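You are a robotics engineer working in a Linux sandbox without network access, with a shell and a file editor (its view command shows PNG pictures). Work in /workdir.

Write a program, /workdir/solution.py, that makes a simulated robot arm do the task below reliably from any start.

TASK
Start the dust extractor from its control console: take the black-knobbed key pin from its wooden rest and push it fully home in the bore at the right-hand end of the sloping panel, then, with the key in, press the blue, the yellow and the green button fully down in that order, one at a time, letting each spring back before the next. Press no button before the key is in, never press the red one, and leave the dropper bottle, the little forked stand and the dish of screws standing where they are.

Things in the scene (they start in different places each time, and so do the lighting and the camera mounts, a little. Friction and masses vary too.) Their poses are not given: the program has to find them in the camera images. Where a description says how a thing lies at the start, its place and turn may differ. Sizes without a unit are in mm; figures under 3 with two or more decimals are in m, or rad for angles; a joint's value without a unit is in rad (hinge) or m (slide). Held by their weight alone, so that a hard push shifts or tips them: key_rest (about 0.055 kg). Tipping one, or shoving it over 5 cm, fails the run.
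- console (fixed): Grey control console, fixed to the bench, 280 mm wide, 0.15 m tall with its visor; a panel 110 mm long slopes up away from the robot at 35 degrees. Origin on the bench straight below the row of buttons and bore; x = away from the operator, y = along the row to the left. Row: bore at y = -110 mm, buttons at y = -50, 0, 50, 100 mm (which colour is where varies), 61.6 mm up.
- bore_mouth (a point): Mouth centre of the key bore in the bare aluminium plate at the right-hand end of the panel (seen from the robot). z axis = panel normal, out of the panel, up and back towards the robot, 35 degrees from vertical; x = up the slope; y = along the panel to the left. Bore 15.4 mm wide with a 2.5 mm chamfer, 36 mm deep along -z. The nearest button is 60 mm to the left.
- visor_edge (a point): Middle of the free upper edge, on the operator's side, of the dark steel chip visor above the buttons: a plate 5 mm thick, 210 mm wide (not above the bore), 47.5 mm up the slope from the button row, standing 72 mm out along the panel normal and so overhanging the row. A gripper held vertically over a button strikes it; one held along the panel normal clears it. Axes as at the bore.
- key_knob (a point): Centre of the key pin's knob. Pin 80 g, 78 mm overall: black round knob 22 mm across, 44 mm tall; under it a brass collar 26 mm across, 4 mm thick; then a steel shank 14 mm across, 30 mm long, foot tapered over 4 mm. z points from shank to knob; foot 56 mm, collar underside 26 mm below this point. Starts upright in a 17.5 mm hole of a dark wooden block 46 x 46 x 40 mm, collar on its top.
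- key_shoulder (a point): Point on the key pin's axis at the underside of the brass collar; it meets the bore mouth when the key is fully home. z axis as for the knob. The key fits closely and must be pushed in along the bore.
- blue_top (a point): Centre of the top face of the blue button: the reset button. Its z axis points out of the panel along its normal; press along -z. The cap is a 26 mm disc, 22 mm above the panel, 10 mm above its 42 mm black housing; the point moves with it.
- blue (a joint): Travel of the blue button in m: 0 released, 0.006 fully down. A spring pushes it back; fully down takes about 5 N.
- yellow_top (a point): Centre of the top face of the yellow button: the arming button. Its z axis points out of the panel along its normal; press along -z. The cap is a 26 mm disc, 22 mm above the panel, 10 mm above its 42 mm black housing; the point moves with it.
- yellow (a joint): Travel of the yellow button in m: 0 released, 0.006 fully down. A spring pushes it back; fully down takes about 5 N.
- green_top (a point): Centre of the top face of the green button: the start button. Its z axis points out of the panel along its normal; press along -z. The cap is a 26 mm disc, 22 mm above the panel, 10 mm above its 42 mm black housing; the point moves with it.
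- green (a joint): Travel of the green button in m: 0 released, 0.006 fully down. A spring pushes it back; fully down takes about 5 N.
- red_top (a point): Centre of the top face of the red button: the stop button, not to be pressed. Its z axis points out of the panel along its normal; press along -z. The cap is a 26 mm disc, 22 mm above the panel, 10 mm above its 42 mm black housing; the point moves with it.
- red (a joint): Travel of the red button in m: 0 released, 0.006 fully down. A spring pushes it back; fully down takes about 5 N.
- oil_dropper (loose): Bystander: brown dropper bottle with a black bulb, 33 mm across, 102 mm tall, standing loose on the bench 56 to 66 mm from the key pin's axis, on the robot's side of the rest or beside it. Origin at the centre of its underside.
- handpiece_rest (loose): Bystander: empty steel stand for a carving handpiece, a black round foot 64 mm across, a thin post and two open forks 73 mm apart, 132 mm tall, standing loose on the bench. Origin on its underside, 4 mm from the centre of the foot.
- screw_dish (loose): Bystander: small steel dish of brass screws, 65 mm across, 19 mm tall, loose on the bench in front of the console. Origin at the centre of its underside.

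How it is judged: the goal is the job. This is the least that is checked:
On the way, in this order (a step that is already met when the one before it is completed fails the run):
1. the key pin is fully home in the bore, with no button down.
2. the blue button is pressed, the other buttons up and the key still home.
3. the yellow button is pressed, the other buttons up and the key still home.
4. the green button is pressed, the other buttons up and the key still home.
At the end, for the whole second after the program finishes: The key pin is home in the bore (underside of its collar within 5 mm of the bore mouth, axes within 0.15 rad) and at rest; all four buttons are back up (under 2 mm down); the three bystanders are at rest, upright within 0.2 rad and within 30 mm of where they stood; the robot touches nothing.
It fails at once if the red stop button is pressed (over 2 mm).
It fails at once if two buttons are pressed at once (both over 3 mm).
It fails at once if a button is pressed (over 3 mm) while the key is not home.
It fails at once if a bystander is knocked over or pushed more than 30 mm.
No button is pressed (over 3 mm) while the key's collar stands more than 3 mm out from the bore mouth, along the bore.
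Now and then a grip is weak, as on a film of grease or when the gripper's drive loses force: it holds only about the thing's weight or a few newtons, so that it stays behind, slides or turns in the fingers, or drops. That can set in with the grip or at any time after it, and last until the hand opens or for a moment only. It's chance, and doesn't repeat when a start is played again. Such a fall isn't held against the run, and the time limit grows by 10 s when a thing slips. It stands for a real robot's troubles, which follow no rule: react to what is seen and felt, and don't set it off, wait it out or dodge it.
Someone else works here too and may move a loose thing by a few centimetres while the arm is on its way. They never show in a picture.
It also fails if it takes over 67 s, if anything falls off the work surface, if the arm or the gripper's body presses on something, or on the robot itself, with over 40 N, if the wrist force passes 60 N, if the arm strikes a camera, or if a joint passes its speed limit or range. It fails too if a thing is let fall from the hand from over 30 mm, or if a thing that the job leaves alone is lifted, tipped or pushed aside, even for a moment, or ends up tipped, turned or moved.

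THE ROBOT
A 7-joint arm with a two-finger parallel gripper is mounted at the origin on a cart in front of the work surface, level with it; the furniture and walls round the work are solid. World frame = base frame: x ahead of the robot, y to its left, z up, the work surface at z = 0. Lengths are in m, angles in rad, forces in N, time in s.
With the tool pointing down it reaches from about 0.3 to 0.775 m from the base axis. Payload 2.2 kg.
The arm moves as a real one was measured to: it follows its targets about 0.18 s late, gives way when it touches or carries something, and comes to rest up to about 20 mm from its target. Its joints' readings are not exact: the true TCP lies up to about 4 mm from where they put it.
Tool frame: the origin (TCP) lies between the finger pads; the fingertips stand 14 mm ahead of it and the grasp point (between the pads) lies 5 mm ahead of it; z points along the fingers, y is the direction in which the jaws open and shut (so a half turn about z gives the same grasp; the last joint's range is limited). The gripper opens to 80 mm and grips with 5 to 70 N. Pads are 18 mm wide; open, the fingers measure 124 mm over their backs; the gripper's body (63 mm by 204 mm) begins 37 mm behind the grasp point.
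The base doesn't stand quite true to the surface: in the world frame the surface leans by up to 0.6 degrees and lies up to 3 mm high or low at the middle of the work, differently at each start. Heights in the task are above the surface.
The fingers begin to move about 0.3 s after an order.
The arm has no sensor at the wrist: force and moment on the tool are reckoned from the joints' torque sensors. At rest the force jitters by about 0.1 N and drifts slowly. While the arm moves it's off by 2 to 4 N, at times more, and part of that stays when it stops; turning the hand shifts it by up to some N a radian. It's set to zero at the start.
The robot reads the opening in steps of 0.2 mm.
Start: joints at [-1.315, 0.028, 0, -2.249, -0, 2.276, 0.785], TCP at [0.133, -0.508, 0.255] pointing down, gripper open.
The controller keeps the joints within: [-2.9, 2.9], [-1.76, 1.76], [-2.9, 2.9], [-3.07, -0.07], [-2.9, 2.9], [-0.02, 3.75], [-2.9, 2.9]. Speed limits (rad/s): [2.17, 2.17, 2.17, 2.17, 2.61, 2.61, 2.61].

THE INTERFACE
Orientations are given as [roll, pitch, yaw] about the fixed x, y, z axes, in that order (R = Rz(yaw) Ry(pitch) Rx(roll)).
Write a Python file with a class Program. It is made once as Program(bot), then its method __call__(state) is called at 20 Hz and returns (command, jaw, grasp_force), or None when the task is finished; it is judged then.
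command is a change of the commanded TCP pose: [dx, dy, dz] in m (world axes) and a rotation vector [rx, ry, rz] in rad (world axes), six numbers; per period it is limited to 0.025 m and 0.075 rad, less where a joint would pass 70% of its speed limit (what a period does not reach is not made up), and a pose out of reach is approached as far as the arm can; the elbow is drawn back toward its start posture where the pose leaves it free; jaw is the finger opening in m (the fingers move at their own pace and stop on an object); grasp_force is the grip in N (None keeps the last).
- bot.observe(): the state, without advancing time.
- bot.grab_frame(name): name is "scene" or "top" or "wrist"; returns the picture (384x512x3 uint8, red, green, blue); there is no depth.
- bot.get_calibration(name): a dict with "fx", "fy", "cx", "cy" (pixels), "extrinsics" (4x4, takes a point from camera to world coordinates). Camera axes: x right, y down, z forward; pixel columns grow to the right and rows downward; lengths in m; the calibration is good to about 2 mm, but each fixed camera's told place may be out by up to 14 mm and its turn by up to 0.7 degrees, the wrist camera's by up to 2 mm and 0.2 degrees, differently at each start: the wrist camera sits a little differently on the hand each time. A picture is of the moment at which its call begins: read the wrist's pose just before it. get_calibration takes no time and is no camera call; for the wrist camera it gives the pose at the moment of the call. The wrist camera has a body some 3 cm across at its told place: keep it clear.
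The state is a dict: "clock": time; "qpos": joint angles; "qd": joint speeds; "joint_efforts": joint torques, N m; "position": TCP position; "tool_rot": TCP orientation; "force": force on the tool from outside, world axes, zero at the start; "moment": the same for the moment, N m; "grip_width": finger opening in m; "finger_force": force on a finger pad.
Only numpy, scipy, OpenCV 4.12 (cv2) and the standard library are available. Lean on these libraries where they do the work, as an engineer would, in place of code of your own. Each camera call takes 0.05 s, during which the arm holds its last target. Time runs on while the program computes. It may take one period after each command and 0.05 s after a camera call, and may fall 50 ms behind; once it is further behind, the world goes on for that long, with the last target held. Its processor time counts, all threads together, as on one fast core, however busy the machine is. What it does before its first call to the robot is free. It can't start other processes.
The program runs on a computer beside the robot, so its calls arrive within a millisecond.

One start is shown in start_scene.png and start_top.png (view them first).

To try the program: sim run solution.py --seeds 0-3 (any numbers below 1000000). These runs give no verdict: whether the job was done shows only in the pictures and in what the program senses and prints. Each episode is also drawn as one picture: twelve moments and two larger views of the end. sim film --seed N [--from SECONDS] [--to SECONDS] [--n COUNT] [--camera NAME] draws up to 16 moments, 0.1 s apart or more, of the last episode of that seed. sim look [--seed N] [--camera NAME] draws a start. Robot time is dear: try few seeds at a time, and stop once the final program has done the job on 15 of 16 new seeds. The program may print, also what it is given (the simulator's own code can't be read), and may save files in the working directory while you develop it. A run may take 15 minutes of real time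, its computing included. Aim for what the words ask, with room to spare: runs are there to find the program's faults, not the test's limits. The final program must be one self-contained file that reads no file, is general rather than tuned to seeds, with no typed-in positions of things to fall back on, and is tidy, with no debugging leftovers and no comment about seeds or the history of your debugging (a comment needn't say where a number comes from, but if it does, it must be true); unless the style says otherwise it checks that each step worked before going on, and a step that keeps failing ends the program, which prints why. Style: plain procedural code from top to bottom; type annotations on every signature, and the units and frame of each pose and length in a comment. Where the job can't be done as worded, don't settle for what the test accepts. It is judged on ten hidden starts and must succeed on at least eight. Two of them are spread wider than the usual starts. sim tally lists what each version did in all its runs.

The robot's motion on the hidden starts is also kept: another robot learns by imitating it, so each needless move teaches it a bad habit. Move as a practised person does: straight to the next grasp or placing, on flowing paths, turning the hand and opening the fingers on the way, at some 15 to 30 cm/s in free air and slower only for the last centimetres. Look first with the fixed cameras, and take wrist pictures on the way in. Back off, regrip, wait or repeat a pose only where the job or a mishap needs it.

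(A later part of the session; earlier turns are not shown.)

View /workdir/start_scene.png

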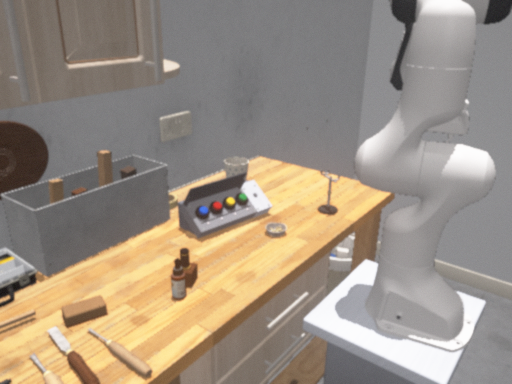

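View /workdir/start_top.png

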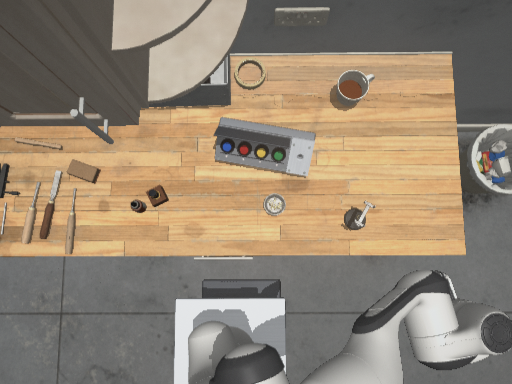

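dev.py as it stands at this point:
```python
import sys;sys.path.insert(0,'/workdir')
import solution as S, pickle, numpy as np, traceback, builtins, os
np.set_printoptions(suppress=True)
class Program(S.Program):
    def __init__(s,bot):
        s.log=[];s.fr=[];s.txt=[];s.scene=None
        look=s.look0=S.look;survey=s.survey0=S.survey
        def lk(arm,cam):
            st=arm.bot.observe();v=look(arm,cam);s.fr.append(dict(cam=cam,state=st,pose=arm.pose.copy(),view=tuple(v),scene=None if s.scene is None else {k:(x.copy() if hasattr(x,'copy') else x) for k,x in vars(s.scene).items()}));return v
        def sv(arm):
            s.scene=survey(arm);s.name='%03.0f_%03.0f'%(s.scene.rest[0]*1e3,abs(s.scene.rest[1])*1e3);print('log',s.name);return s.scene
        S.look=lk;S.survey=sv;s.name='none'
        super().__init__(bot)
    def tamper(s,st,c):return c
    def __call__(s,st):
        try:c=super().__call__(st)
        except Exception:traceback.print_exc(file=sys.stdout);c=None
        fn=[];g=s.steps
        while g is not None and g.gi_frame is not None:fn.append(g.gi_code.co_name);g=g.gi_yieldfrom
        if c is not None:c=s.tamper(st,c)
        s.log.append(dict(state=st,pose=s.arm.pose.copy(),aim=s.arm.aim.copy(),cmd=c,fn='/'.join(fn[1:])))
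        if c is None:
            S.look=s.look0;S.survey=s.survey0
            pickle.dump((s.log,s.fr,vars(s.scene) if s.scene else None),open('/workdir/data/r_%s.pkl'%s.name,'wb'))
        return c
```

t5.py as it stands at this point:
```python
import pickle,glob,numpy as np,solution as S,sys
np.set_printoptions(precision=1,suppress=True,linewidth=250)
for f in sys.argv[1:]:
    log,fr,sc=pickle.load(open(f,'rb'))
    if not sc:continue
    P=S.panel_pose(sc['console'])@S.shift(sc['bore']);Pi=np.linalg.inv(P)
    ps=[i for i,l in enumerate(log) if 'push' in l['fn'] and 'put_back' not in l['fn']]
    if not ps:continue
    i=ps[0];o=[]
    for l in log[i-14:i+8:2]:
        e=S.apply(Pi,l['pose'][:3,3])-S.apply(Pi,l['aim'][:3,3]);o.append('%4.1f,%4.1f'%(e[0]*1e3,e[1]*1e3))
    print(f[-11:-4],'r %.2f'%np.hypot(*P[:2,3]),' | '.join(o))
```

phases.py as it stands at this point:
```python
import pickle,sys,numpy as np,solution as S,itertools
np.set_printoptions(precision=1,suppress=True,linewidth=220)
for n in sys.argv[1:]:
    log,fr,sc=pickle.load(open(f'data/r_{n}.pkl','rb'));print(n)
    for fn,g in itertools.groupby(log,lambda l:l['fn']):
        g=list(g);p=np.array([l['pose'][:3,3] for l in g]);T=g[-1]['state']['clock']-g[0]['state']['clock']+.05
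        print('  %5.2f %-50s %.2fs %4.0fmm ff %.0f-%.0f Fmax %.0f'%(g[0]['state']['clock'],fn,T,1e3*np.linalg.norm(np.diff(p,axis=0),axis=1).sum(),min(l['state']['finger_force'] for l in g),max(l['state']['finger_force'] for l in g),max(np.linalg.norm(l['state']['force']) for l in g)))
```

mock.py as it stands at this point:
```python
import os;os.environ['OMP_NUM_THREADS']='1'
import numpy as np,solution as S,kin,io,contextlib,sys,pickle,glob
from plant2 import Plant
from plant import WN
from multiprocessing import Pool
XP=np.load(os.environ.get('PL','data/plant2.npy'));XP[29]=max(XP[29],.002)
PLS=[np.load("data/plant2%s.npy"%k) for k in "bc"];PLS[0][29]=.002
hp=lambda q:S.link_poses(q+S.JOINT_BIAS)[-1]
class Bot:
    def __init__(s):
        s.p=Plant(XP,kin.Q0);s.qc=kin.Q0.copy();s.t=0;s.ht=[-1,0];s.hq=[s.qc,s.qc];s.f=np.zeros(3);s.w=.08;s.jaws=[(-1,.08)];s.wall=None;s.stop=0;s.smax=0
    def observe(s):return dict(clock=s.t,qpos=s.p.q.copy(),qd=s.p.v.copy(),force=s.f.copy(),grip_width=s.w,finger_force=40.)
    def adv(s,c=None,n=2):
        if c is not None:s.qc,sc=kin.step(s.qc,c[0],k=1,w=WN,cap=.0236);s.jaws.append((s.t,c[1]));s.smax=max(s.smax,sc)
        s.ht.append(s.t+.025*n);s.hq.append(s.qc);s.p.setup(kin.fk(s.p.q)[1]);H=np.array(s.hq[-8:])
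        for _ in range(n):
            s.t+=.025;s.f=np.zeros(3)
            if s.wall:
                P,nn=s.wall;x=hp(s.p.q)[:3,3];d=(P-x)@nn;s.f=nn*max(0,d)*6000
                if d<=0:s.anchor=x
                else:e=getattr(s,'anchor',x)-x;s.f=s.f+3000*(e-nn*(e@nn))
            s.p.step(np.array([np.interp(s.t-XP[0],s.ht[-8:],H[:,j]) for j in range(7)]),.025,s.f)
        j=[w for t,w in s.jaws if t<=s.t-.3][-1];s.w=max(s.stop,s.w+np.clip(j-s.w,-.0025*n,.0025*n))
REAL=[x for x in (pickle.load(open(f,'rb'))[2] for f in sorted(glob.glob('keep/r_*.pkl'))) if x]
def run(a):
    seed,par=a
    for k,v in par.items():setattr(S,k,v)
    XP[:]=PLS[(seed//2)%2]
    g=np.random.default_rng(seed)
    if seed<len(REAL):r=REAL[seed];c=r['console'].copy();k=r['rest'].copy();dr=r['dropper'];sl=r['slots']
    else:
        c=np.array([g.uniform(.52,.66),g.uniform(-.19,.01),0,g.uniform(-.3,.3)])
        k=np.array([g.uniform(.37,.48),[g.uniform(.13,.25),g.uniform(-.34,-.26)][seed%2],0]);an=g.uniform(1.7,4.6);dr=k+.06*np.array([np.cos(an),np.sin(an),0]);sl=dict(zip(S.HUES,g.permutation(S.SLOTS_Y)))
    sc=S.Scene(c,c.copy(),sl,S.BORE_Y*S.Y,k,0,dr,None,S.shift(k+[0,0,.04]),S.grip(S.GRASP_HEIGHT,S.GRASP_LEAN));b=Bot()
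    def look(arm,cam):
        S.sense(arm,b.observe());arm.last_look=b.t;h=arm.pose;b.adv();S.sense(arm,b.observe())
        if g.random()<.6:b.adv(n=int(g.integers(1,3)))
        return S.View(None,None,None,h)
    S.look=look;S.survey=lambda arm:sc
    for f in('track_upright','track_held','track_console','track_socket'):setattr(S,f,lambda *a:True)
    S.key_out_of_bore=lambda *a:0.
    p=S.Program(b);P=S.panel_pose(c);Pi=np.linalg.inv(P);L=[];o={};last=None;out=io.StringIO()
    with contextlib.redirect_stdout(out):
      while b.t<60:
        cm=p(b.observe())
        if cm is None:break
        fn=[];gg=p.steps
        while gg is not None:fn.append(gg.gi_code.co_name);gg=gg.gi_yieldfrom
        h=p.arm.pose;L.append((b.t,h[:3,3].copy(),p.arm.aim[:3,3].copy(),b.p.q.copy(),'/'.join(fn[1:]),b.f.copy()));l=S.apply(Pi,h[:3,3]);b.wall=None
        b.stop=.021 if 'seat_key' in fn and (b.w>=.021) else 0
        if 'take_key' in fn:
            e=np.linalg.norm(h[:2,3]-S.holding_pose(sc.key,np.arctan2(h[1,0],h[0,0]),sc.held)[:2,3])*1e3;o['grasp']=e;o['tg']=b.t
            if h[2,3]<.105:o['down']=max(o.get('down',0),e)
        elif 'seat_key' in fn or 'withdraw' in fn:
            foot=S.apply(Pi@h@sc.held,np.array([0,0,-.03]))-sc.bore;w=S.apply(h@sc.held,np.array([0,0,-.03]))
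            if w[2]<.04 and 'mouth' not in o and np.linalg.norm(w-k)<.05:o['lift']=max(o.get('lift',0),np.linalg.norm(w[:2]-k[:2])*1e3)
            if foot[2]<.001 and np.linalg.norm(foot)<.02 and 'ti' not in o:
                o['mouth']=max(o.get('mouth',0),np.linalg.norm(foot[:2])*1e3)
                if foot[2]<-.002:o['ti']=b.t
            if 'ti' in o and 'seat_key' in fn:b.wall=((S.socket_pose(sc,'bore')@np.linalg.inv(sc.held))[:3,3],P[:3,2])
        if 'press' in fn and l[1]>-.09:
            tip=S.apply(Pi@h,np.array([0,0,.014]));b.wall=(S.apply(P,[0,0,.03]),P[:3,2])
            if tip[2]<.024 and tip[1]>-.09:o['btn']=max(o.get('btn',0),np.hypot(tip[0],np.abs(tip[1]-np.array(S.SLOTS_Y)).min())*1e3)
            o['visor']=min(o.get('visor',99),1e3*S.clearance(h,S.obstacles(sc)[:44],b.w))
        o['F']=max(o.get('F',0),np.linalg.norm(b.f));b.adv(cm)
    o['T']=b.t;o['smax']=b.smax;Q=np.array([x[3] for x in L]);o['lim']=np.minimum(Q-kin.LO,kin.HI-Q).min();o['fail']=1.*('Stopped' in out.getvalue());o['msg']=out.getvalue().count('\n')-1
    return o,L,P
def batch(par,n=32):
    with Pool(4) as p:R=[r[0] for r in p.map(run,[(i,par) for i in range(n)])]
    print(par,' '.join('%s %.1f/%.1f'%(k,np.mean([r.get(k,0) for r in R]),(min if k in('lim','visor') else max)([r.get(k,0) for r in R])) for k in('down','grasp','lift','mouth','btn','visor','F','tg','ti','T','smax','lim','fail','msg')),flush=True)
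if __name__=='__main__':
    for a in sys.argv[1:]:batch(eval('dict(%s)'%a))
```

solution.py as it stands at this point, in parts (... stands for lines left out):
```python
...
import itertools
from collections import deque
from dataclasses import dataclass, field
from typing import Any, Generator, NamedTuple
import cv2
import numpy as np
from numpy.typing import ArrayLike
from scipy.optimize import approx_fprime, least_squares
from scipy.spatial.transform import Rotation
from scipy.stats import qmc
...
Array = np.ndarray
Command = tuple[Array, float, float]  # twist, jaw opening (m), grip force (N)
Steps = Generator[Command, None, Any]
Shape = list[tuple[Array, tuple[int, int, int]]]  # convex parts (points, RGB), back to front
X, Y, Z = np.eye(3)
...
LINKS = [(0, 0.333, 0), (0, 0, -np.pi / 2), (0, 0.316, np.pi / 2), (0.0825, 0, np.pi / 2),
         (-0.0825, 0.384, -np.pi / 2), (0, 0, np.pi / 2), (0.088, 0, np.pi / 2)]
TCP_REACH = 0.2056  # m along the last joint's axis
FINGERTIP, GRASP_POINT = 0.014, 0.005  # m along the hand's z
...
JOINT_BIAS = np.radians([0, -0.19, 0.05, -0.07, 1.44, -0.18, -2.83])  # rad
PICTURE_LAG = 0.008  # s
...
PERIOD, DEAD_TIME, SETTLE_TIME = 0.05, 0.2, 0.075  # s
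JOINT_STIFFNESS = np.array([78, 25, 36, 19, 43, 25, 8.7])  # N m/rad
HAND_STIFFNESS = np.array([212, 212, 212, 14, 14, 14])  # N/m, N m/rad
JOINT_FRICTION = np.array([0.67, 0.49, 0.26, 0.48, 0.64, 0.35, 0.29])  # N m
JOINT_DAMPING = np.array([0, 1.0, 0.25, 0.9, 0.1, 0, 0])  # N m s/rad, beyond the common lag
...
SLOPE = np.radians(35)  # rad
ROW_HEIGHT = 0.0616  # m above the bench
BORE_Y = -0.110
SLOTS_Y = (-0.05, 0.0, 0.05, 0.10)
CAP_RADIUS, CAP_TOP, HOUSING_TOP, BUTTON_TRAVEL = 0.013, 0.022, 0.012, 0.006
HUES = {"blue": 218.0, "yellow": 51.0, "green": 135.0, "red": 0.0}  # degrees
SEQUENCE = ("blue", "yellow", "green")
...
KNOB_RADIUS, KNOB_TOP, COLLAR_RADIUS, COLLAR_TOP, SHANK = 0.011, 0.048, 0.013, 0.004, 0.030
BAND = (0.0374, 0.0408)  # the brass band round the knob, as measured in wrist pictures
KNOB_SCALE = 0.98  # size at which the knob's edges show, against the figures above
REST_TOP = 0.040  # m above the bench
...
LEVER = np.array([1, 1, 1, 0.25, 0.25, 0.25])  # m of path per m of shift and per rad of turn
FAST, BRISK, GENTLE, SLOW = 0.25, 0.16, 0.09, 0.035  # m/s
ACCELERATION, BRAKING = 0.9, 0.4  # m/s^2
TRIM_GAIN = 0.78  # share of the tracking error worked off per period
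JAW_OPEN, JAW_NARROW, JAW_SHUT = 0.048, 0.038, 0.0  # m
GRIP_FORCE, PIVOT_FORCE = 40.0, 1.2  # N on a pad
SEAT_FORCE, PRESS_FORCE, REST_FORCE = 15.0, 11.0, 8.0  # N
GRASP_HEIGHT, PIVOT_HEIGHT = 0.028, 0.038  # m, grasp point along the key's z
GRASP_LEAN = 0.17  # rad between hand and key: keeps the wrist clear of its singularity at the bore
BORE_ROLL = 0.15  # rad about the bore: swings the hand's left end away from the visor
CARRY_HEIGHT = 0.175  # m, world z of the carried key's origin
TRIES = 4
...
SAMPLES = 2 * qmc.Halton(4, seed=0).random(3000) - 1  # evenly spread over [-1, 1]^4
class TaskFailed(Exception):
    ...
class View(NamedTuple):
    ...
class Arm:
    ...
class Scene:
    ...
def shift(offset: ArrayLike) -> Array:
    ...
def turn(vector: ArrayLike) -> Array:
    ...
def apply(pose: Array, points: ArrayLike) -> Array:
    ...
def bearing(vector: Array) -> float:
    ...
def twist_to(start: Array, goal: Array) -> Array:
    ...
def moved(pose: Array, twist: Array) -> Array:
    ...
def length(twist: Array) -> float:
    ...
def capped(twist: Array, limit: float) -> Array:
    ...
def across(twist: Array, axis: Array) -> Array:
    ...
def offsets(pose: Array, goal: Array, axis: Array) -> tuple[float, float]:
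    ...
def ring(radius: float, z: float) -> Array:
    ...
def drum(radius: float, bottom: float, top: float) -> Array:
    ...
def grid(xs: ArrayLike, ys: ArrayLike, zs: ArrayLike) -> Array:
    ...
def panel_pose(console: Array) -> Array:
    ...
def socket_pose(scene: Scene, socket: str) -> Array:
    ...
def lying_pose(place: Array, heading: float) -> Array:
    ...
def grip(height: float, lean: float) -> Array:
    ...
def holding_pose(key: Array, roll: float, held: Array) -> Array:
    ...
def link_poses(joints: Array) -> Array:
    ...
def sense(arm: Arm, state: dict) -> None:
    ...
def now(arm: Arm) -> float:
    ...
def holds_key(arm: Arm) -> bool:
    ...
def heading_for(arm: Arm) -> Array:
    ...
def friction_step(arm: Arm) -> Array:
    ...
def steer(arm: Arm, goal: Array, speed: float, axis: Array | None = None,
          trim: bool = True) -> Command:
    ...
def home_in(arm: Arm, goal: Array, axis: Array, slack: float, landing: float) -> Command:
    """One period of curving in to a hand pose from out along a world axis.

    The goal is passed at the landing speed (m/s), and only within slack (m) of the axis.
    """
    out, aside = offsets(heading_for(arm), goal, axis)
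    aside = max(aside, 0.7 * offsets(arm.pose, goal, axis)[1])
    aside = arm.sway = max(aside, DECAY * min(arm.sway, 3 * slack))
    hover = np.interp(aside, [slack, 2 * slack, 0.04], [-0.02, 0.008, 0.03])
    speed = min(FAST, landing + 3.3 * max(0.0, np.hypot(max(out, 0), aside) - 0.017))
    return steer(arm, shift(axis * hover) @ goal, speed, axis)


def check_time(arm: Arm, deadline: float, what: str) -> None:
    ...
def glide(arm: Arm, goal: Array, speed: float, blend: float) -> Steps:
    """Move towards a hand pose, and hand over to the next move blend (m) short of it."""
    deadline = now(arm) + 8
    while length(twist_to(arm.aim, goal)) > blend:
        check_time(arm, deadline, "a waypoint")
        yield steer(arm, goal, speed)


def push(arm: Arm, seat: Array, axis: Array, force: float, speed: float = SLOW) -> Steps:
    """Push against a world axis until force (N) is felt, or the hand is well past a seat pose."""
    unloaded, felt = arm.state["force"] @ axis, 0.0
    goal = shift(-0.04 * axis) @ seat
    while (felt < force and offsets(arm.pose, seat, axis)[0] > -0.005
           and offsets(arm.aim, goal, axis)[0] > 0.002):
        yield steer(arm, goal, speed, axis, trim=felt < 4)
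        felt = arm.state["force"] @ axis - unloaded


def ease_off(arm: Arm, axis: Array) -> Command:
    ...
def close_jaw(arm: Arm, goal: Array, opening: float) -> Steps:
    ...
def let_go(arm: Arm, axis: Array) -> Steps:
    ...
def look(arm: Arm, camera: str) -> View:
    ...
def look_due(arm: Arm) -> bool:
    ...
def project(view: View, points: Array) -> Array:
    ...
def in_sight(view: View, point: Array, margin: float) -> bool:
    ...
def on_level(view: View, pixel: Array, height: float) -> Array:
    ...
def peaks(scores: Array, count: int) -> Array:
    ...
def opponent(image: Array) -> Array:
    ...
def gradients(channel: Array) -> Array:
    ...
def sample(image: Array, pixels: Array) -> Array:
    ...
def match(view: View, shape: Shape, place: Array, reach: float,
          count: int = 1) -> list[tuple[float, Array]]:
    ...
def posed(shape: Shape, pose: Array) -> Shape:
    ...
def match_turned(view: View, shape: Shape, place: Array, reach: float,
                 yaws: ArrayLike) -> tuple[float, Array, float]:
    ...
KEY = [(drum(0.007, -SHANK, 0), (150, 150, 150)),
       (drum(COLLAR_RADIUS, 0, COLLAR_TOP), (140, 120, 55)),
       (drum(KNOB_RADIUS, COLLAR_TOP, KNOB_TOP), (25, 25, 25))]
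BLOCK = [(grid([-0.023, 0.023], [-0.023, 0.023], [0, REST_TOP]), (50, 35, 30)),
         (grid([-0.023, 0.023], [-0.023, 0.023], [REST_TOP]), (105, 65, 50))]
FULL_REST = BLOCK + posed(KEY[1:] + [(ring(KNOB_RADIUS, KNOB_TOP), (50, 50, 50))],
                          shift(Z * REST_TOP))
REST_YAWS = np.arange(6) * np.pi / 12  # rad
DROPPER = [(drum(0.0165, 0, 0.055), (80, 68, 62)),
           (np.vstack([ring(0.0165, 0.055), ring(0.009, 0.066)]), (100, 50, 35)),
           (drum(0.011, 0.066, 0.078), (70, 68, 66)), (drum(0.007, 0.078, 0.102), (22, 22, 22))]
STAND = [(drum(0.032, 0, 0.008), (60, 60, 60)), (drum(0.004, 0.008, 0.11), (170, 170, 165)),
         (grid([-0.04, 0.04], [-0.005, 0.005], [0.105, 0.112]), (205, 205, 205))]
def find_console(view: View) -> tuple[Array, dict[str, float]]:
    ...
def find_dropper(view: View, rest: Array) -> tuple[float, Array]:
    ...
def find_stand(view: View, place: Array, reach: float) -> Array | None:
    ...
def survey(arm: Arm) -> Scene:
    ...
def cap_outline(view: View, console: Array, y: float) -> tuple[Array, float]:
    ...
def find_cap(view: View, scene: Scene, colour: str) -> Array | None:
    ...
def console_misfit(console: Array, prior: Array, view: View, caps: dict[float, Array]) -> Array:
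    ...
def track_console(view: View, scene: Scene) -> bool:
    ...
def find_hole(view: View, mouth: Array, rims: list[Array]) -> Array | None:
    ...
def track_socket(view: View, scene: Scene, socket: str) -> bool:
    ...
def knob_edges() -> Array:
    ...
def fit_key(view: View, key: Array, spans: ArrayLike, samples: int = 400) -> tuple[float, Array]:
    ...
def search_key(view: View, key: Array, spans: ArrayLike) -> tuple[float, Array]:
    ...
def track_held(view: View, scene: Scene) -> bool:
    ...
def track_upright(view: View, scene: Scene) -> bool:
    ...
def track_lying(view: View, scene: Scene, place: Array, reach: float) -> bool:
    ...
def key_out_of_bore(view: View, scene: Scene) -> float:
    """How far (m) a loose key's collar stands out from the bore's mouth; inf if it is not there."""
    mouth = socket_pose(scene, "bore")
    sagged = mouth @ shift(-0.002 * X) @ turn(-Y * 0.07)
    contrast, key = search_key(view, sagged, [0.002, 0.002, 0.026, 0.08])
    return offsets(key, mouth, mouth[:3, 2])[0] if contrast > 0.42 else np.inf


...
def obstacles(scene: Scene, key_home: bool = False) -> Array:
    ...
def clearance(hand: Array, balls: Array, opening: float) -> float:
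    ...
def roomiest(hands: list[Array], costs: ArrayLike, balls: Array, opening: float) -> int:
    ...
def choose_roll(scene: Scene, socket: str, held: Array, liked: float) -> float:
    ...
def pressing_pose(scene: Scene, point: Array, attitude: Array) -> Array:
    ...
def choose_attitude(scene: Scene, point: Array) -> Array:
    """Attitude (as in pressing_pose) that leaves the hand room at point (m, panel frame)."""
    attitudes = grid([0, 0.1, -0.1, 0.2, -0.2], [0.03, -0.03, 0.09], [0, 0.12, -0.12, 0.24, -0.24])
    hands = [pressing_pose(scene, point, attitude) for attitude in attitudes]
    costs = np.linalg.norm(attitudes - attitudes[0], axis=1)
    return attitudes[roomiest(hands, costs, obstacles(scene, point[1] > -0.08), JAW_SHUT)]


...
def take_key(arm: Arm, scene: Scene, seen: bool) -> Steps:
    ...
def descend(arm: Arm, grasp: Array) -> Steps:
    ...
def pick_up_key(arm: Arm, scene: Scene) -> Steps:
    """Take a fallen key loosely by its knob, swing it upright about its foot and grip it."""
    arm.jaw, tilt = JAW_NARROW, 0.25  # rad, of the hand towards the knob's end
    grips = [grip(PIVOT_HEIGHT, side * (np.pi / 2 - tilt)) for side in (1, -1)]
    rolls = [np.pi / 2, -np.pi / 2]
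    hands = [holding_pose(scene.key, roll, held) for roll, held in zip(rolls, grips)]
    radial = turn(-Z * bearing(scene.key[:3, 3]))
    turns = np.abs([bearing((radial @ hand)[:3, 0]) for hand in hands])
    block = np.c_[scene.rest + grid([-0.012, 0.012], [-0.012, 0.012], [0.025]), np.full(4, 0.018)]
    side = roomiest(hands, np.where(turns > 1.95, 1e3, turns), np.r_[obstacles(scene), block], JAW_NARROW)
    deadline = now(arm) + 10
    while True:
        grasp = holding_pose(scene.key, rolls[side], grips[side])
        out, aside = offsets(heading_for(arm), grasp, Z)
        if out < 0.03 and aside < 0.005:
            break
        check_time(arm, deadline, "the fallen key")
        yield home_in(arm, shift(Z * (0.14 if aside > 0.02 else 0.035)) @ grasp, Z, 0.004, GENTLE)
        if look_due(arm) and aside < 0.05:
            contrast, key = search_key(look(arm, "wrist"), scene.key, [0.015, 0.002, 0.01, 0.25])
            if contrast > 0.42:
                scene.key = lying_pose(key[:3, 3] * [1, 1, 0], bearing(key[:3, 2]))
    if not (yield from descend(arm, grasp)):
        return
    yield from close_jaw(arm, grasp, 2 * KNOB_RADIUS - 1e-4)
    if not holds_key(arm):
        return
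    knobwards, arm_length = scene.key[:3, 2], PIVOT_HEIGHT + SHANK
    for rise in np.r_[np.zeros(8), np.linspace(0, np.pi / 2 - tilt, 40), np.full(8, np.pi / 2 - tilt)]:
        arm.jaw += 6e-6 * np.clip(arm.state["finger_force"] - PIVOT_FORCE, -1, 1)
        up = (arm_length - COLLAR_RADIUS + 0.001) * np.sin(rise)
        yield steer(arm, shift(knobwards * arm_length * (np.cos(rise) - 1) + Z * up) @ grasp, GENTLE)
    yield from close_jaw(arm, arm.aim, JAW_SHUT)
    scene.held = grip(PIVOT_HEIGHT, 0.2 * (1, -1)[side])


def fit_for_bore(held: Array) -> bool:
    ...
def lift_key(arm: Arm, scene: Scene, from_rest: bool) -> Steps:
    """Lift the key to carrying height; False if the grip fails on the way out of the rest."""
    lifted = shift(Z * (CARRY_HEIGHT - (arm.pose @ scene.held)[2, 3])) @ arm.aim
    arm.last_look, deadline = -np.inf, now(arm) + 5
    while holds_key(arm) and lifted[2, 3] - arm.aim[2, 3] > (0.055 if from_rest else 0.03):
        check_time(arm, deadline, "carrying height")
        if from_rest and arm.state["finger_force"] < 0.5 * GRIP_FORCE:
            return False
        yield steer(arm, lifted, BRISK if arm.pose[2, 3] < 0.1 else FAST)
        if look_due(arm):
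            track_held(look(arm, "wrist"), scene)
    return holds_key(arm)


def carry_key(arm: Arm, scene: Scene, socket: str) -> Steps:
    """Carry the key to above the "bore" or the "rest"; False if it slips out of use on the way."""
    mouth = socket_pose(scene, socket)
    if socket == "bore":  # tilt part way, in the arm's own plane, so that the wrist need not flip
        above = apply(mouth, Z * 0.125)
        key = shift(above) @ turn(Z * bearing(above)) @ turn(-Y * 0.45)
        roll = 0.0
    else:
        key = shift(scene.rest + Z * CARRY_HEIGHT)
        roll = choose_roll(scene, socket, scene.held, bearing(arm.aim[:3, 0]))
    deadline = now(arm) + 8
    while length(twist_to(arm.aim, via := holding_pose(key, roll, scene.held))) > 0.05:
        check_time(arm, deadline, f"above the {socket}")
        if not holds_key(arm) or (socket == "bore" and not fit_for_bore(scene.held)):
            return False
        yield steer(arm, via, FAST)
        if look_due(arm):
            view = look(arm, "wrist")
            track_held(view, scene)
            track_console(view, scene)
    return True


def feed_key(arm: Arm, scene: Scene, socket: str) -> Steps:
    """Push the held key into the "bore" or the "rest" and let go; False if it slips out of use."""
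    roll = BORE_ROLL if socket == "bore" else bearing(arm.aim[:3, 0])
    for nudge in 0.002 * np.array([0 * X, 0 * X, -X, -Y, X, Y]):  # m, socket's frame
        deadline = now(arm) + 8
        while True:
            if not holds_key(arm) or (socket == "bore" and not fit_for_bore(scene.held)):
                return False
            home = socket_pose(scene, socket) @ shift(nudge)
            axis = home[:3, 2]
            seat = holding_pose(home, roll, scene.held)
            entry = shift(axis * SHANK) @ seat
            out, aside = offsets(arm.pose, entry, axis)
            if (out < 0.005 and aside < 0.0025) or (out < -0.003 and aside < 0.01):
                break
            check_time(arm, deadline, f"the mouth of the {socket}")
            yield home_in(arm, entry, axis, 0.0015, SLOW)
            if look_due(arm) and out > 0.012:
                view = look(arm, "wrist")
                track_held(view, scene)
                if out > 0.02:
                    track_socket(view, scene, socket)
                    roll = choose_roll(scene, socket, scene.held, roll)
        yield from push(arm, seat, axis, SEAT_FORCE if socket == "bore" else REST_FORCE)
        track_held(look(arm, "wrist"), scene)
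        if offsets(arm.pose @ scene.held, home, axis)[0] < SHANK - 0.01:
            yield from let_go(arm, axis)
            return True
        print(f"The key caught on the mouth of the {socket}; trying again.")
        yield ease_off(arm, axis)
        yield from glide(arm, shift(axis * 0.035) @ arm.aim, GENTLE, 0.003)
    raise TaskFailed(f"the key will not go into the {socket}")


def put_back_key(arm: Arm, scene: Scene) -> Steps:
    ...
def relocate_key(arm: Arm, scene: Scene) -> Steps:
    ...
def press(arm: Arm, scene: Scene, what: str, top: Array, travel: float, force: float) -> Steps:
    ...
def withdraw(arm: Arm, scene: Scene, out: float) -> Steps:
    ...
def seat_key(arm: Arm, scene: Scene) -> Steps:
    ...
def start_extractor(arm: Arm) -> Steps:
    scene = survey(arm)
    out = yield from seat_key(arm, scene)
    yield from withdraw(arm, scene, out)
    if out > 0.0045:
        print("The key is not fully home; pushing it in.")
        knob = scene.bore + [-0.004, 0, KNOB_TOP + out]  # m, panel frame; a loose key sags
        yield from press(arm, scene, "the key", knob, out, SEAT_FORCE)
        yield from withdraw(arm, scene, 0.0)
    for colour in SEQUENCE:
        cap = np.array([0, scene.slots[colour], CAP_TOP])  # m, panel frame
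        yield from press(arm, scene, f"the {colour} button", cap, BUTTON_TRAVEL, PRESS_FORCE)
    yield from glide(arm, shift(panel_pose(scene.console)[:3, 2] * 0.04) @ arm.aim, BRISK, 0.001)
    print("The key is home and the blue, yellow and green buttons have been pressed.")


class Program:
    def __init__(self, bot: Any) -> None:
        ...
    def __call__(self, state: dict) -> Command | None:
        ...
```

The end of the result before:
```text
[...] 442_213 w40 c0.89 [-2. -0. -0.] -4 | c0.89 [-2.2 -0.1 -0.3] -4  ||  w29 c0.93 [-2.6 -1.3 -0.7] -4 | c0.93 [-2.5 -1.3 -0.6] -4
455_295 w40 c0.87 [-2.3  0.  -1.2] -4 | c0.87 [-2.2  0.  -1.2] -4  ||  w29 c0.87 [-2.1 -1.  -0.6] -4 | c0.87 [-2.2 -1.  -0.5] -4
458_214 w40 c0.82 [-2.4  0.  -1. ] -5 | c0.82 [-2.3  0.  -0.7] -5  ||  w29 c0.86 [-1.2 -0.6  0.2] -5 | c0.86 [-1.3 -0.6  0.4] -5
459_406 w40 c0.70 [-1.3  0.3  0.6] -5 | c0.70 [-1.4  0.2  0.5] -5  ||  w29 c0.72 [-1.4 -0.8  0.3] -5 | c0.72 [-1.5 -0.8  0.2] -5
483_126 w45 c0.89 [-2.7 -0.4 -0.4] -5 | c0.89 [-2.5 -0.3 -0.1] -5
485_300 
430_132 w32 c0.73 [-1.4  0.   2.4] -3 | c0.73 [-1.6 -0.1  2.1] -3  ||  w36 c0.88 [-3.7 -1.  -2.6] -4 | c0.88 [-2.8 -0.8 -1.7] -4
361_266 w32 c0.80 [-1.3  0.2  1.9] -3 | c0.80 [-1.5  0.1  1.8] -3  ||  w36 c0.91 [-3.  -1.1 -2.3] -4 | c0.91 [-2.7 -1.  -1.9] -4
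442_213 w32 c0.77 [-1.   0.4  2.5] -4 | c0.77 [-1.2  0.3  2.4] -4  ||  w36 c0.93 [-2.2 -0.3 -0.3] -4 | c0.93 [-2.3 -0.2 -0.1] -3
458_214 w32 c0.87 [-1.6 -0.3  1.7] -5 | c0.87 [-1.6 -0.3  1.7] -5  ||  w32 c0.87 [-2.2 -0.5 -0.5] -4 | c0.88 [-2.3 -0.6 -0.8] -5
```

```bash
cd /workdir && python - <<'E'
s=open('solution.py').read()
def rep(a,b):
    global s
    assert s.count(a)==1,a
    s=s.replace(a,b)
rep("DECAY=.9\n","");rep("DECAY * min","0.9 * min")
rep('''    unloaded, felt = arm.state["force"] @ axis, 0.0
    goal = shift(-0.04 * axis) @ seat
    while (felt < force and offsets(arm.pose, seat, axis)[0] > -0.005
           and offsets(arm.aim, goal, axis)[0] > 0.002):
        yield steer(arm, goal, speed, axis, trim=felt < 4)
''','''    unloaded, felt, holding = arm.state["force"] @ axis, 0.0, holds_key(arm)
    goal = shift(-0.04 * axis) @ seat
    while (felt < force and holds_key(arm) == holding and offsets(arm.pose, seat, axis)[0] > -0.005
           and offsets(arm.aim, goal, axis)[0] > 0.002):
        yield steer(arm, goal, SLOW, axis, trim=felt < 4)
''')
rep('''def push(arm: Arm, seat: Array, axis: Array, force: float, speed: float = SLOW) -> Steps:
    """Push against a world axis until force (N) is felt, or the hand is well past a seat pose."""
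''','''def push(arm: Arm, seat: Array, axis: Array, force: float) -> Steps:
    """Push against a world axis until force (N) is felt.

    Stops sooner if the hand gets well past the seat pose, or loses the key.
    """
''')
rep('''        track_held(look(arm, "wrist"), scene)
        if offsets(arm.pose @ scene.held, home''','''        if not holds_key(arm):
            return False
        track_held(look(arm, "wrist"), scene)
        if offsets(arm.pose @ scene.held, home''')
rep('''    contrast, key = search_key(view, sagged, [0.002, 0.002, 0.026, 0.08])
    return offsets(key, mouth, mouth[:3, 2])[0] if contrast > 0.42 else np.inf
''','''    out = offsets(search_key(view, sagged, [0.002, 0.002, 0.026, 0.08])[1], mouth, mouth[:3, 2])[0]
    contrast, key = fit_key(view, sagged @ shift(Z * out), [0.0005, 0.002, 0.006, 0.06])
    return offsets(key, mouth, mouth[:3, 2])[0] if contrast > 0.42 else np.inf
''')
rep("if out > 0.0045:","if out > 0.004:")
rep('''    attitudes = grid([0, 0.1, -0.1, 0.2, -0.2], [0.03, -0.03, 0.09], [0, 0.12, -0.12, 0.24, -0.24])
''','''    # Close to the base the wrist runs out of bend unless the hand stands a little more upright.
    distance = np.hypot(*apply(panel_pose(scene.console), point)[:2])
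    pitches = np.maximum([0.03, -0.03, 0.09], np.interp(distance, [0.465, 0.545], [0.13, -0.03]))
    attitudes = grid([0, 0.1, -0.1, 0.2, -0.2], pitches, [0, 0.12, -0.12, 0.24, -0.24])
''')
open('solution.py','w').write(s)
E
sed -i 's/g.uniform(.52,.66),g.uniform(-.19,.01),0,g.uniform(-.3,.3)/g.uniform(.52,.66) if seed<100 else g.uniform(.47,.51) if seed<200 else g.uniform(.66,.7),g.uniform(-.21,.04),0,g.uniform(-.35,.35)/' mock.py
python - <<'E'
from mock import *
with Pool(4) as p:R=p.map(run,[(i,{}) for i in [*range(100,120),*range(200,208)]])
for i,(o,L,P) in enumerate(R):
    Q=np.array([x[3] for x in L]);m=np.minimum(Q-kin.LO,kin.HI-Q);k=np.unravel_index(m.argmin(),m.shape)
    print(i,'r %.2f b %.2f yaw %.2f'%(np.hypot(*P[:2,3]),S.bearing(P[:3,3]),S.bearing(P[:3,0])),'mouth %.1f btn %.1f visor %.1f smax %.1f lim %.2f'%(o.get('mouth',-1),o.get('btn',-1),o.get('visor',-1),o['smax'],o['lim']),k[1]+1,L[k[0]][4],'T %.1f'%o['T'],o['fail'],o['msg'],'j5 %.1f'%np.abs(Q[:,4]).max())
E
```

```text
0 r 0.51 b -0.12 yaw -0.15 mouth 1.6 btn 2.2 visor 6.4 smax 7.1 lim 0.23 4 seat_key/feed_key T 19.2 0.0 0 j5 2.4
1 r 0.52 b -0.23 yaw 0.20 mouth 1.8 btn 2.7 visor 5.1 smax 1.9 lim 0.50 4 seat_key/feed_key T 18.3 0.0 0 j5 2.2
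2 r 0.48 b -0.13 yaw 0.23 mouth 0.4 btn 2.7 visor 3.7 smax 2.6 lim 0.31 4 seat_key/feed_key T 19.8 0.0 0 j5 2.3
3 r 0.51 b -0.31 yaw -0.22 mouth 0.9 btn 2.0 visor 7.4 smax 3.6 lim 0.08 6 press T 17.8 0.0 0 j5 1.3
4 r 0.50 b -0.07 yaw -0.20 mouth 0.9 btn 1.9 visor 8.0 smax 3.6 lim 0.12 6 press T 18.1 0.0 0 j5 0.6
5 r 0.50 b 0.08 yaw -0.28 mouth 1.8 btn 1.8 visor 4.9 smax 6.7 lim 0.12 4 seat_key/feed_key T 17.2 0.0 0 j5 0.6
6 r 0.55 b -0.37 yaw -0.26 mouth 2.4 btn 2.4 visor 9.1 smax 2.1 lim 0.08 6 press/push T 20.5 0.0 0 j5 0.9
7 r 0.50 b -0.18 yaw 0.00 mouth 1.8 btn 1.9 visor 6.3 smax 2.8 lim 0.35 4 seat_key/feed_key T 16.9 0.0 0 j5 2.4
8 r 0.51 b -0.10 yaw -0.27 mouth 1.3 btn 2.3 visor 6.8 smax 4.8 lim 0.01 7 press T 18.6 0.0 0 j5 2.3
9 r 0.49 b 0.00 yaw 0.18 mouth 1.0 btn 1.9 visor 4.7 smax 3.1 lim 0.31 4 seat_key/feed_key T 16.2 0.0 0 j5 2.3
10 r 0.51 b -0.16 yaw 0.15 mouth 0.5 btn 2.2 visor 6.2 smax 2.5 lim 0.38 4 seat_key/take_key T 19.0 0.0 0 j5 2.2
11 r 0.50 b -0.34 yaw 0.00 mouth 0.8 btn 2.2 visor 5.7 smax 2.4 lim 0.41 4 seat_key/feed_key T 18.0 0.0 0 j5 2.2
12 r 0.47 b 0.00 yaw 0.21 mouth 1.3 btn 2.1 visor 3.2 smax 3.5 lim 0.25 4 seat_key/feed_key T 18.7 0.0 0 j5 2.4
13 r 0.50 b -0.35 yaw -0.25 mouth 19.0 btn 2.6 visor 5.2 smax 3.6 lim 0.31 4 seat_key/feed_key T 18.3 0.0 0 j5 2.5
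14 r 0.53 b -0.34 yaw -0.05 mouth 0.4 btn 2.4 visor 7.9 smax 2.3 lim 0.39 4 seat_key/carry_key T 20.2 0.0 0 j5 2.3
15 r 0.50 b -0.12 yaw 0.03 mouth 1.7 btn 1.9 visor 5.5 smax 3.1 lim 0.33 4 seat_key/feed_key T 16.8 0.0 0 j5 2.4
16 r 0.48 b 0.02 yaw 0.32 mouth 0.8 btn 2.0 visor 2.9 smax 3.1 lim 0.30 4 seat_key/feed_key T 19.0 0.0 0 j5 2.2
17 r 0.53 b -0.33 yaw 0.07 mouth 2.2 btn 3.0 visor 9.1 smax 3.6 lim 0.51 4 seat_key/feed_key T 16.3 0.0 0 j5 2.2
18 r 0.51 b 0.05 yaw -0.16 mouth 0.8 btn 1.3 visor 7.3 smax 6.3 lim 0.00 7 press/push T 18.4 0.0 0 j5 2.2
19 r 0.51 b -0.05 yaw 0.22 mouth 0.8 btn 3.2 visor 6.1 smax 2.1 lim 0.39 4 seat_key/feed_key T 17.2 0.0 0 j5 2.3
20 r 0.69 b -0.06 yaw -0.33 mouth 0.5 btn 2.1 visor 7.8 smax 1.1 lim 0.35 4 seat_key/take_key T 18.0 0.0 0 j5 0.4
21 r 0.70 b -0.11 yaw -0.01 mouth 0.7 btn 3.3 visor 8.8 smax 1.0 lim 0.45 6 press T 16.3 0.0 0 j5 0.2
22 r 0.68 b -0.15 yaw 0.22 mouth 0.5 btn 2.2 visor 8.3 smax 1.0 lim 0.38 6 glide T 19.1 0.0 0 j5 0.3
23 r 0.70 b -0.18 yaw -0.29 mouth 0.1 btn 1.9 visor 7.7 smax 1.0 lim 0.46 6 press T 15.9 0.0 0 j5 0.3
24 r 0.68 b -0.01 yaw 0.08 mouth 0.8 btn 2.3 visor 8.8 smax 1.1 lim 0.35 4 seat_key/take_key T 17.7 0.0 0 j5 0.3
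25 r 0.71 b -0.22 yaw 0.23 mouth 0.3 btn 2.2 visor 8.8 smax 1.0 lim 0.47 6 press T 17.6 0.0 0 j5 0.4
26 r 0.70 b -0.16 yaw 0.35 mouth 0.4 btn 2.1 visor 8.6 smax 1.0 lim 0.36 4 seat_key/take_key T 20.8 0.0 0 j5 0.5
27 r 0.68 b -0.13 yaw 0.27 mouth 0.2 btn 2.2 visor 8.4 smax 1.0 lim 0.38 6 press T 17.3 0.0 0 j5 0.4
```

```bash
cd /workdir && sed -i 's/^TRIES = 4$/TRIES = 4\nVT,VH,VB=.45,.125,.05/; s/apply(mouth, Z \* 0.125)/apply(mouth, Z * VH)/; s/turn(-Y \* 0.45)/turn(-Y * VT)/; s/scene.held))) > 0.05:/scene.held))) > VB:/' solution.py && cat > t7.py <<'E'
from mock import *
for a in sys.argv[1:]:
    par=eval('dict(%s)'%a)
    with Pool(4) as p:R=p.map(run,[(i,par) for i in [*range(0,32),*range(100,120)]])
    o=[]
    for RR in R[:32],R[32:]:
        Qs=[np.array([x[3] for x in L]) for _,L,_ in RR];j5=np.array([np.abs(Q[:,4]).max() for Q in Qs]);m=[r[0].get('mouth',9) for r in RR]
        o.append('j5 %.2f flips %d path %.1f mouth %.1f/%.1f smax %.1f lim %.2f T %.1f vis %.1f'%(j5.mean(),(j5>1.6).sum(),np.mean([np.abs(np.diff(Q,axis=0)).sum() for Q in Qs]),np.mean(m),max(m),np.mean([r[0]['smax'] for r in RR]),min(r[0]['lim'] for r in RR),np.mean([r[0]['T'] for r in RR]),min(r[0].get('visor',9) for r in RR)))
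    print(a,' || '.join(o),flush=True)
E
python t7.py "" VT=.6 VT=.7 VT=.8 VT=.6,VB=.025 VT=.7,VB=.025 VT=.6,VH=.1 VT=.7,VH=.1,VB=.035 GRASP_LEAN=.26 GRASP_LEAN=.08,VT=.6
```

```text
 j5 0.54 flips 0 path 15.9 mouth 0.9/2.0 smax 1.8 lim 0.02 T 17.5 vis 7.9 || j5 2.02 flips 16 path 20.3 mouth 2.1/19.0 smax 3.5 lim 0.00 T 18.2 vis 2.9
VT=.6 j5 0.60 flips 1 path 16.4 mouth 0.7/2.6 smax 1.8 lim 0.01 T 17.6 vis 6.6 || j5 1.71 flips 12 path 21.2 mouth 2.0/19.0 smax 5.1 lim -0.00 T 18.8 vis 3.6
VT=.7 j5 0.63 flips 2 path 16.7 mouth 1.1/9.0 smax 3.7 lim -0.00 T 17.7 vis 7.9 || j5 1.38 flips 8 path 21.6 mouth 1.9/19.0 smax 7.5 lim 0.00 T 19.0 vis 2.9
VT=.8 j5 0.86 flips 2 path 17.6 mouth 0.8/2.8 smax 4.7 lim 0.11 T 17.9 vis 7.9 || j5 1.57 flips 9 path 21.4 mouth 2.1/19.0 smax 6.1 lim 0.01 T 18.7 vis 2.8
VT=.6,VB=.025 j5 0.64 flips 2 path 16.7 mouth 0.7/1.8 smax 2.1 lim 0.00 T 17.7 vis 7.7 || j5 1.53 flips 10 path 21.1 mouth 1.7/19.0 smax 5.3 lim 0.00 T 18.9 vis 3.3
VT=.7,VB=.025 j5 0.64 flips 2 path 17.0 mouth 1.1/9.0 smax 4.2 lim -0.01 T 17.8 vis 7.9 || j5 1.01 flips 3 path 21.6 mouth 1.9/19.0 smax 7.6 lim 0.00 T 18.8 vis 2.7
VT=.6,VH=.1 j5 0.38 flips 0 path 15.5 mouth 0.6/3.8 smax 1.5 lim 0.07 T 17.6 vis 8.1 || j5 1.43 flips 9 path 20.7 mouth 1.8/19.0 smax 4.3 lim -0.01 T 18.6 vis 2.9
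VT=.7,VH=.1,VB=.035 j5 0.56 flips 1 path 16.3 mouth 0.6/1.6 smax 2.2 lim 0.04 T 17.7 vis 7.8 || j5 1.07 flips 3 path 21.2 mouth 2.4/19.0 smax 7.2 lim 0.01 T 18.4 vis 3.0
GRASP_LEAN=.26 j5 0.47 flips 1 path 15.1 mouth 0.6/2.0 smax 1.3 lim 0.01 T 17.7 vis 2.8 || j5 1.45 flips 9 path 19.7 mouth 0.9/1.8 smax 2.8 lim 0.00 T 18.1 vis -0.1
GRASP_LEAN=.08,VT=.6 j5 0.73 flips 3 path 17.2 mouth 0.9/3.2 smax 3.3 lim 0.00 T 17.7 vis 7.8 || j5 1.34 flips 8 path 20.5 mouth 0.9/1.7 smax 6.7 lim 0.00 T 18.4 vis 2.7
```

```bash
cd /workdir && sed -i 's/apply(mouth, Z \* VH)/apply(mouth, Z * VH) + Z * (0.125 - VH) * 0.82/' solution.py && sed -i 's/\*range(100,120)\]/*range(100,113),*range(114,121)]/' t7.py && python t7.py VT=.6,VH=.1 VT=.55,VH=.1 VT=.6,VH=.08 VT=.65,VH=.08 VT=.55,VH=.08 VT=.65,VH=.06 VT=.65,VH=.08,VB=.035 VT=.6,VH=.08,GRASP_LEAN=.2
```

```text
VT=.6,VH=.1 j5 0.54 flips 1 path 16.1 mouth 0.6/2.0 smax 1.7 lim 0.05 T 17.6 vis 7.7 || j5 1.65 flips 11 path 21.0 mouth 1.2/4.9 smax 4.9 lim -0.01 T 18.8 vis 3.0
VT=.55,VH=.1 j5 0.50 flips 0 path 15.8 mouth 0.8/2.4 smax 1.7 lim 0.06 T 17.5 vis 7.9 || j5 1.94 flips 15 path 20.4 mouth 1.0/2.0 smax 4.5 lim 0.00 T 18.3 vis 2.9
VT=.6,VH=.08 j5 0.46 flips 0 path 15.7 mouth 0.8/1.9 smax 1.6 lim 0.06 T 17.6 vis 7.8 || j5 1.78 flips 13 path 20.7 mouth 1.1/3.9 smax 5.6 lim 0.01 T 18.4 vis 2.9
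VT=.65,VH=.08 j5 0.45 flips 0 path 15.9 mouth 0.7/2.2 smax 1.7 lim 0.06 T 17.6 vis 7.9 || j5 1.44 flips 9 path 21.1 mouth 1.1/4.2 smax 4.7 lim -0.01 T 18.9 vis 3.6
VT=.55,VH=.08 j5 0.46 flips 0 path 15.6 mouth 0.8/2.1 smax 1.6 lim 0.06 T 17.6 vis 7.8 || j5 1.85 flips 14 path 20.2 mouth 1.1/2.7 smax 3.6 lim 0.00 T 18.3 vis 2.9
VT=.65,VH=.06 j5 0.41 flips 0 path 15.6 mouth 0.7/1.8 smax 1.5 lim 0.07 T 17.6 vis 8.0 || j5 1.37 flips 8 path 20.8 mouth 1.0/3.2 smax 4.9 lim -0.01 T 18.8 vis 2.9
VT=.65,VH=.08,VB=.035 j5 0.45 flips 0 path 16.0 mouth 0.6/1.6 smax 1.7 lim 0.05 T 17.7 vis 8.0 || j5 1.30 flips 7 path 20.8 mouth 1.0/2.8 smax 4.5 lim 0.00 T 18.7 vis 3.3
VT=.6,VH=.08,GRASP_LEAN=.2 j5 0.43 flips 0 path 15.4 mouth 0.7/3.0 smax 1.3 lim 0.07 T 17.7 vis 7.9 || j5 1.72 flips 12 path 20.7 mouth 0.8/2.6 smax 2.8 lim 0.00 T 18.3 vis 2.8
```

```bash
cd /workdir && python - <<'E'
s=open('solution.py').read()
s=s.replace("VT,VH,VB=.45,.125,.05\n","").replace("apply(mouth, Z * VH) + Z * (0.125 - VH) * 0.82","apply(mouth, Z * 0.1) + Z * 0.021").replace("turn(-Y * VT)","turn(-Y * 0.55)").replace("> VB:","> 0.05:")
open('solution.py','w').write(s)
E
sim run dev.py --seeds 5,32,33,34 | tee out.txt; N=$(grep -o 'log [0-9_]*' out.txt | cut -c5-); python t5.py $(for n in $N; do echo data/r_$n.pkl; done); python phases.py $N
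```

```text
seed 5: ran (20.1 s, 1.3 s of it while the program computed)
  peaks (forces smoothed over 0.04 s; joint_speed as a share of its limit): {'wrist_N': 22.03, 'joint_speed': 0.56}
  printed:
    log 430_132
    The key is home and the blue, yellow and green buttons have been pressed.
seed 32: ran (20.85 s, 1.3 s of it while the program computed)
  peaks (forces smoothed over 0.04 s; joint_speed as a share of its limit): {'wrist_N': 20.05, 'joint_speed': 0.64}
  printed:
    log 448_129
    The key is home and the blue, yellow and green buttons have been pressed.
seed 33: ran (17.22 s, 1.02 s of it while the program computed)
  peaks (forces smoothed over 0.04 s; joint_speed as a share of its limit): {'wrist_N': 22.19, 'joint_speed': 0.6}
  printed:
    log 399_276
    The key is home and the blue, yellow and green buttons have been pressed.
seed 34: ran (21.82 s, 1.57 s of it while the program computed)
  peaks (forces smoothed over 0.04 s; joint_speed as a share of its limit): {'wrist_N': 22.68, 'joint_speed': 0.66}
  printed:
    log 388_197
    The key is home and the blue, yellow and green buttons have been pressed.
seed 5 drawn, picture: /workdir/pics/film_54_5.png
seed 32 drawn, picture: /workdir/pics/film_54_32.png
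seed 33 drawn, picture: /workdir/pics/film_54_33.png
seed 34 drawn, picture: /workdir/pics/film_54_34.png
4 run
430_132 r 0.55 -3.0, 2.7 |  1.1, 4.5 |  0.7, 4.6 |  0.1, 1.5 | -0.1, 0.4 |  0.2,-0.1 |  0.5,-0.2 |  0.5,-0.4 |  0.2,-0.7 | -0.2,-0.7 | -0.6,-0.9
448_129 r 0.59 -0.1, 8.6 | -1.2, 0.7 |  0.5,-1.1 |  3.1, 2.4 |  2.5, 3.0 |  1.2, 2.4 |  0.1, 2.6 |  0.1, 2.4 |  0.2, 1.0 | -0.5,-1.0 | -1.0,-1.7
399_276 r 0.58 -3.1, 2.2 | -1.3, 2.8 |  0.3, 0.3 | -0.0,-0.4 | -1.1,-1.1 | -0.9,-2.8 |  0.1,-2.5 |  0.6,-1.2 |  0.5,-0.3 |  0.1, 0.0 | -0.3, 0.0
388_197 r 0.52  1.2, 5.0 |  1.3, 5.3 | -0.4, 3.3 | -0.5, 0.6 |  0.3, 0.5 |  0.8, 0.1 |  1.1, 0.6 |  1.0, 1.3 |  0.5, 1.2 |  0.2, 0.6 |  0.1, 0.2
430_132
   0.00 seat_key/take_key/glide                            1.58s  233mm ff 0-0 Fmax 4
   1.58 seat_key/take_key                                  2.55s  514mm ff 0-0 Fmax 6
   4.13 seat_key/take_key/descend                          0.50s   32mm ff 0-0 Fmax 6
   4.63 seat_key/take_key/close_jaw                        0.65s   20mm ff 0-0 Fmax 6
   5.28 seat_key/lift_key                                  0.73s   48mm ff 40-40 Fmax 8
   6.01 seat_key/carry_key                                 1.32s  202mm ff 40-40 Fmax 6
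   7.33 seat_key/feed_key                                  2.03s  156mm ff 40-40 Fmax 7
   9.36 seat_key/feed_key/push                             1.35s   35mm ff 40-40 Fmax 19
  10.71 seat_key/feed_key/let_go                           0.56s    1mm ff 0-40 Fmax 23
  11.27 withdraw/glide                                     0.38s    4mm ff 0-0 Fmax 5
  11.65 press                                              2.15s  282mm ff 0-0 Fmax 9
  13.80 press/push                                         0.35s    9mm ff 0-4 Fmax 10
  14.15 press                                              1.70s  132mm ff 0-9 Fmax 21
  15.85 press/push                                         0.40s   10mm ff 0-2 Fmax 10
  16.25 press                                              1.50s   77mm ff 0-9 Fmax 21
  17.75 press/push                                         0.40s   10mm ff 0-2 Fmax 8
  18.15 press                                              0.25s    0mm ff 3-8 Fmax 19
  18.40 glide                                              0.40s   33mm ff 0-2 Fmax 8
  18.80                                                    0.05s    0mm ff 0-0 Fmax 6
448_129
   0.00 seat_key/take_key/glide                            1.63s  235mm ff 0-0 Fmax 4
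   1.63 seat_key/take_key                                  3.17s  560mm ff 0-0 Fmax 5
   4.81 seat_key/take_key/descend                          0.45s   32mm ff 0-0 Fmax 3
   5.26 seat_key/take_key/close_jaw                        0.65s   20mm ff 0-0 Fmax 3
   5.91 seat_key/lift_key                                  0.68s   42mm ff 40-40 Fmax 5
   6.58 seat_key/carry_key                                 1.60s  249mm ff 40-40 Fmax 5
   8.18 seat_key/feed_key                                  2.21s  172mm ff 40-40 Fmax 4
  10.39 seat_key/feed_key/push                             1.10s   35mm ff 40-40 Fmax 16
  11.49 seat_key/feed_key/let_go                           0.55s    1mm ff 0-40 Fmax 22
  12.04 withdraw/glide                                     0.36s    5mm ff 0-0 Fmax 3
  12.40 press                                              2.05s  249mm ff 0-0 Fmax 3
  14.45 press/push                                         0.40s   11mm ff 0-2 Fmax 5
  14.85 press                                              1.45s   83mm ff 0-10 Fmax 21
  16.30 press/push                                         0.45s   13mm ff 0-2 Fmax 6
  16.75 press                                              1.70s  135mm ff 0-9 Fmax 19
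  18.45 press/push                                         0.45s   10mm ff 0-2 Fmax 7
  18.90 press                                              0.25s    0mm ff 2-10 Fmax 21
  19.15 glide                                              0.40s   35mm ff 0-2 Fmax 4
  19.55                                                    0.05s    0mm ff 0-0 Fmax 2
399_276
   0.00 seat_key/take_key                                  2.72s  414mm ff 0-0 Fmax 5
   2.77 seat_key/take_key/descend                          0.40s   30mm ff 0-0 Fmax 3
   3.17 seat_key/take_key/close_jaw                        0.65s   18mm ff 0-0 Fmax 3
   3.82 seat_key/lift_key                                  0.67s   39mm ff 40-40 Fmax 6
   4.48 seat_key/carry_key                                 0.62s   78mm ff 40-40 Fmax 5
   5.10 seat_key/feed_key                                  2.11s  114mm ff 40-40 Fmax 6
   7.21 seat_key/feed_key/push                             1.00s   34mm ff 40-40 Fmax 15
   8.21 seat_key/feed_key/let_go                           0.55s    2mm ff 0-40 Fmax 23
   8.76 withdraw/glide                                     0.36s    5mm ff 0-0 Fmax 7
   9.12 press                                              2.00s  244mm ff 0-0 Fmax 6
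  11.12 press/push                                         0.40s   11mm ff 0-2 Fmax 7
  11.52 press                                              1.45s   83mm ff 0-10 Fmax 22
  12.97 press/push                                         0.40s   10mm ff 0-2 Fmax 7
  13.37 press                                              1.60s   74mm ff 0-10 Fmax 20
  14.97 press/push                                         0.30s    8mm ff 0-2 Fmax 8
  15.27 press                                              0.25s    0mm ff 2-7 Fmax 19
  15.52 glide                                              0.40s   35mm ff 0-2 Fmax 7
  15.92                                                    0.05s    0mm ff 0-0 Fmax 4
388_197
   0.00 seat_key/take_key/glide                            1.78s  277mm ff 0-0 Fmax 2
   1.78 seat_key/take_key                                  2.71s  544mm ff 0-0 Fmax 4
   4.59 seat_key/take_key/descend                          0.35s   23mm ff 0-0 Fmax 2
   4.94 seat_key/take_key/close_jaw                        0.65s   23mm ff 0-0 Fmax 2
   5.59 seat_key/lift_key                                  0.68s   45mm ff 40-40 Fmax 6
   6.28 seat_key/carry_key                                 1.87s  311mm ff 40-40 Fmax 5
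   8.15 seat_key/feed_key                                  2.84s  163mm ff 40-40 Fmax 4
  10.99 seat_key/feed_key/push                             1.40s   35mm ff 40-40 Fmax 13
  12.39 seat_key/feed_key/let_go                           0.56s    1mm ff 0-40 Fmax 17
  12.95 withdraw/glide                                     0.37s    4mm ff 0-0 Fmax 5
  13.32 press                                              1.80s  193mm ff 0-0 Fmax 6
  15.12 press/push                                         0.35s   11mm ff 0-2 Fmax 6
  15.47 press                                              1.70s  135mm ff 0-7 Fmax 13
  17.17 press/push                                         0.40s   10mm ff 0-2 Fmax 5
  17.57 press                                              1.90s  179mm ff 0-11 Fmax 21
  19.47 press/push                                         0.40s    9mm ff 0-2 Fmax 4
  19.87 press                                              0.25s    1mm ff 3-12 Fmax 23
  20.12 glide                                              0.40s   37mm ff 0-2 Fmax 4
  20.52                                                    0.05s    0mm ff 0-0 Fmax 3
```

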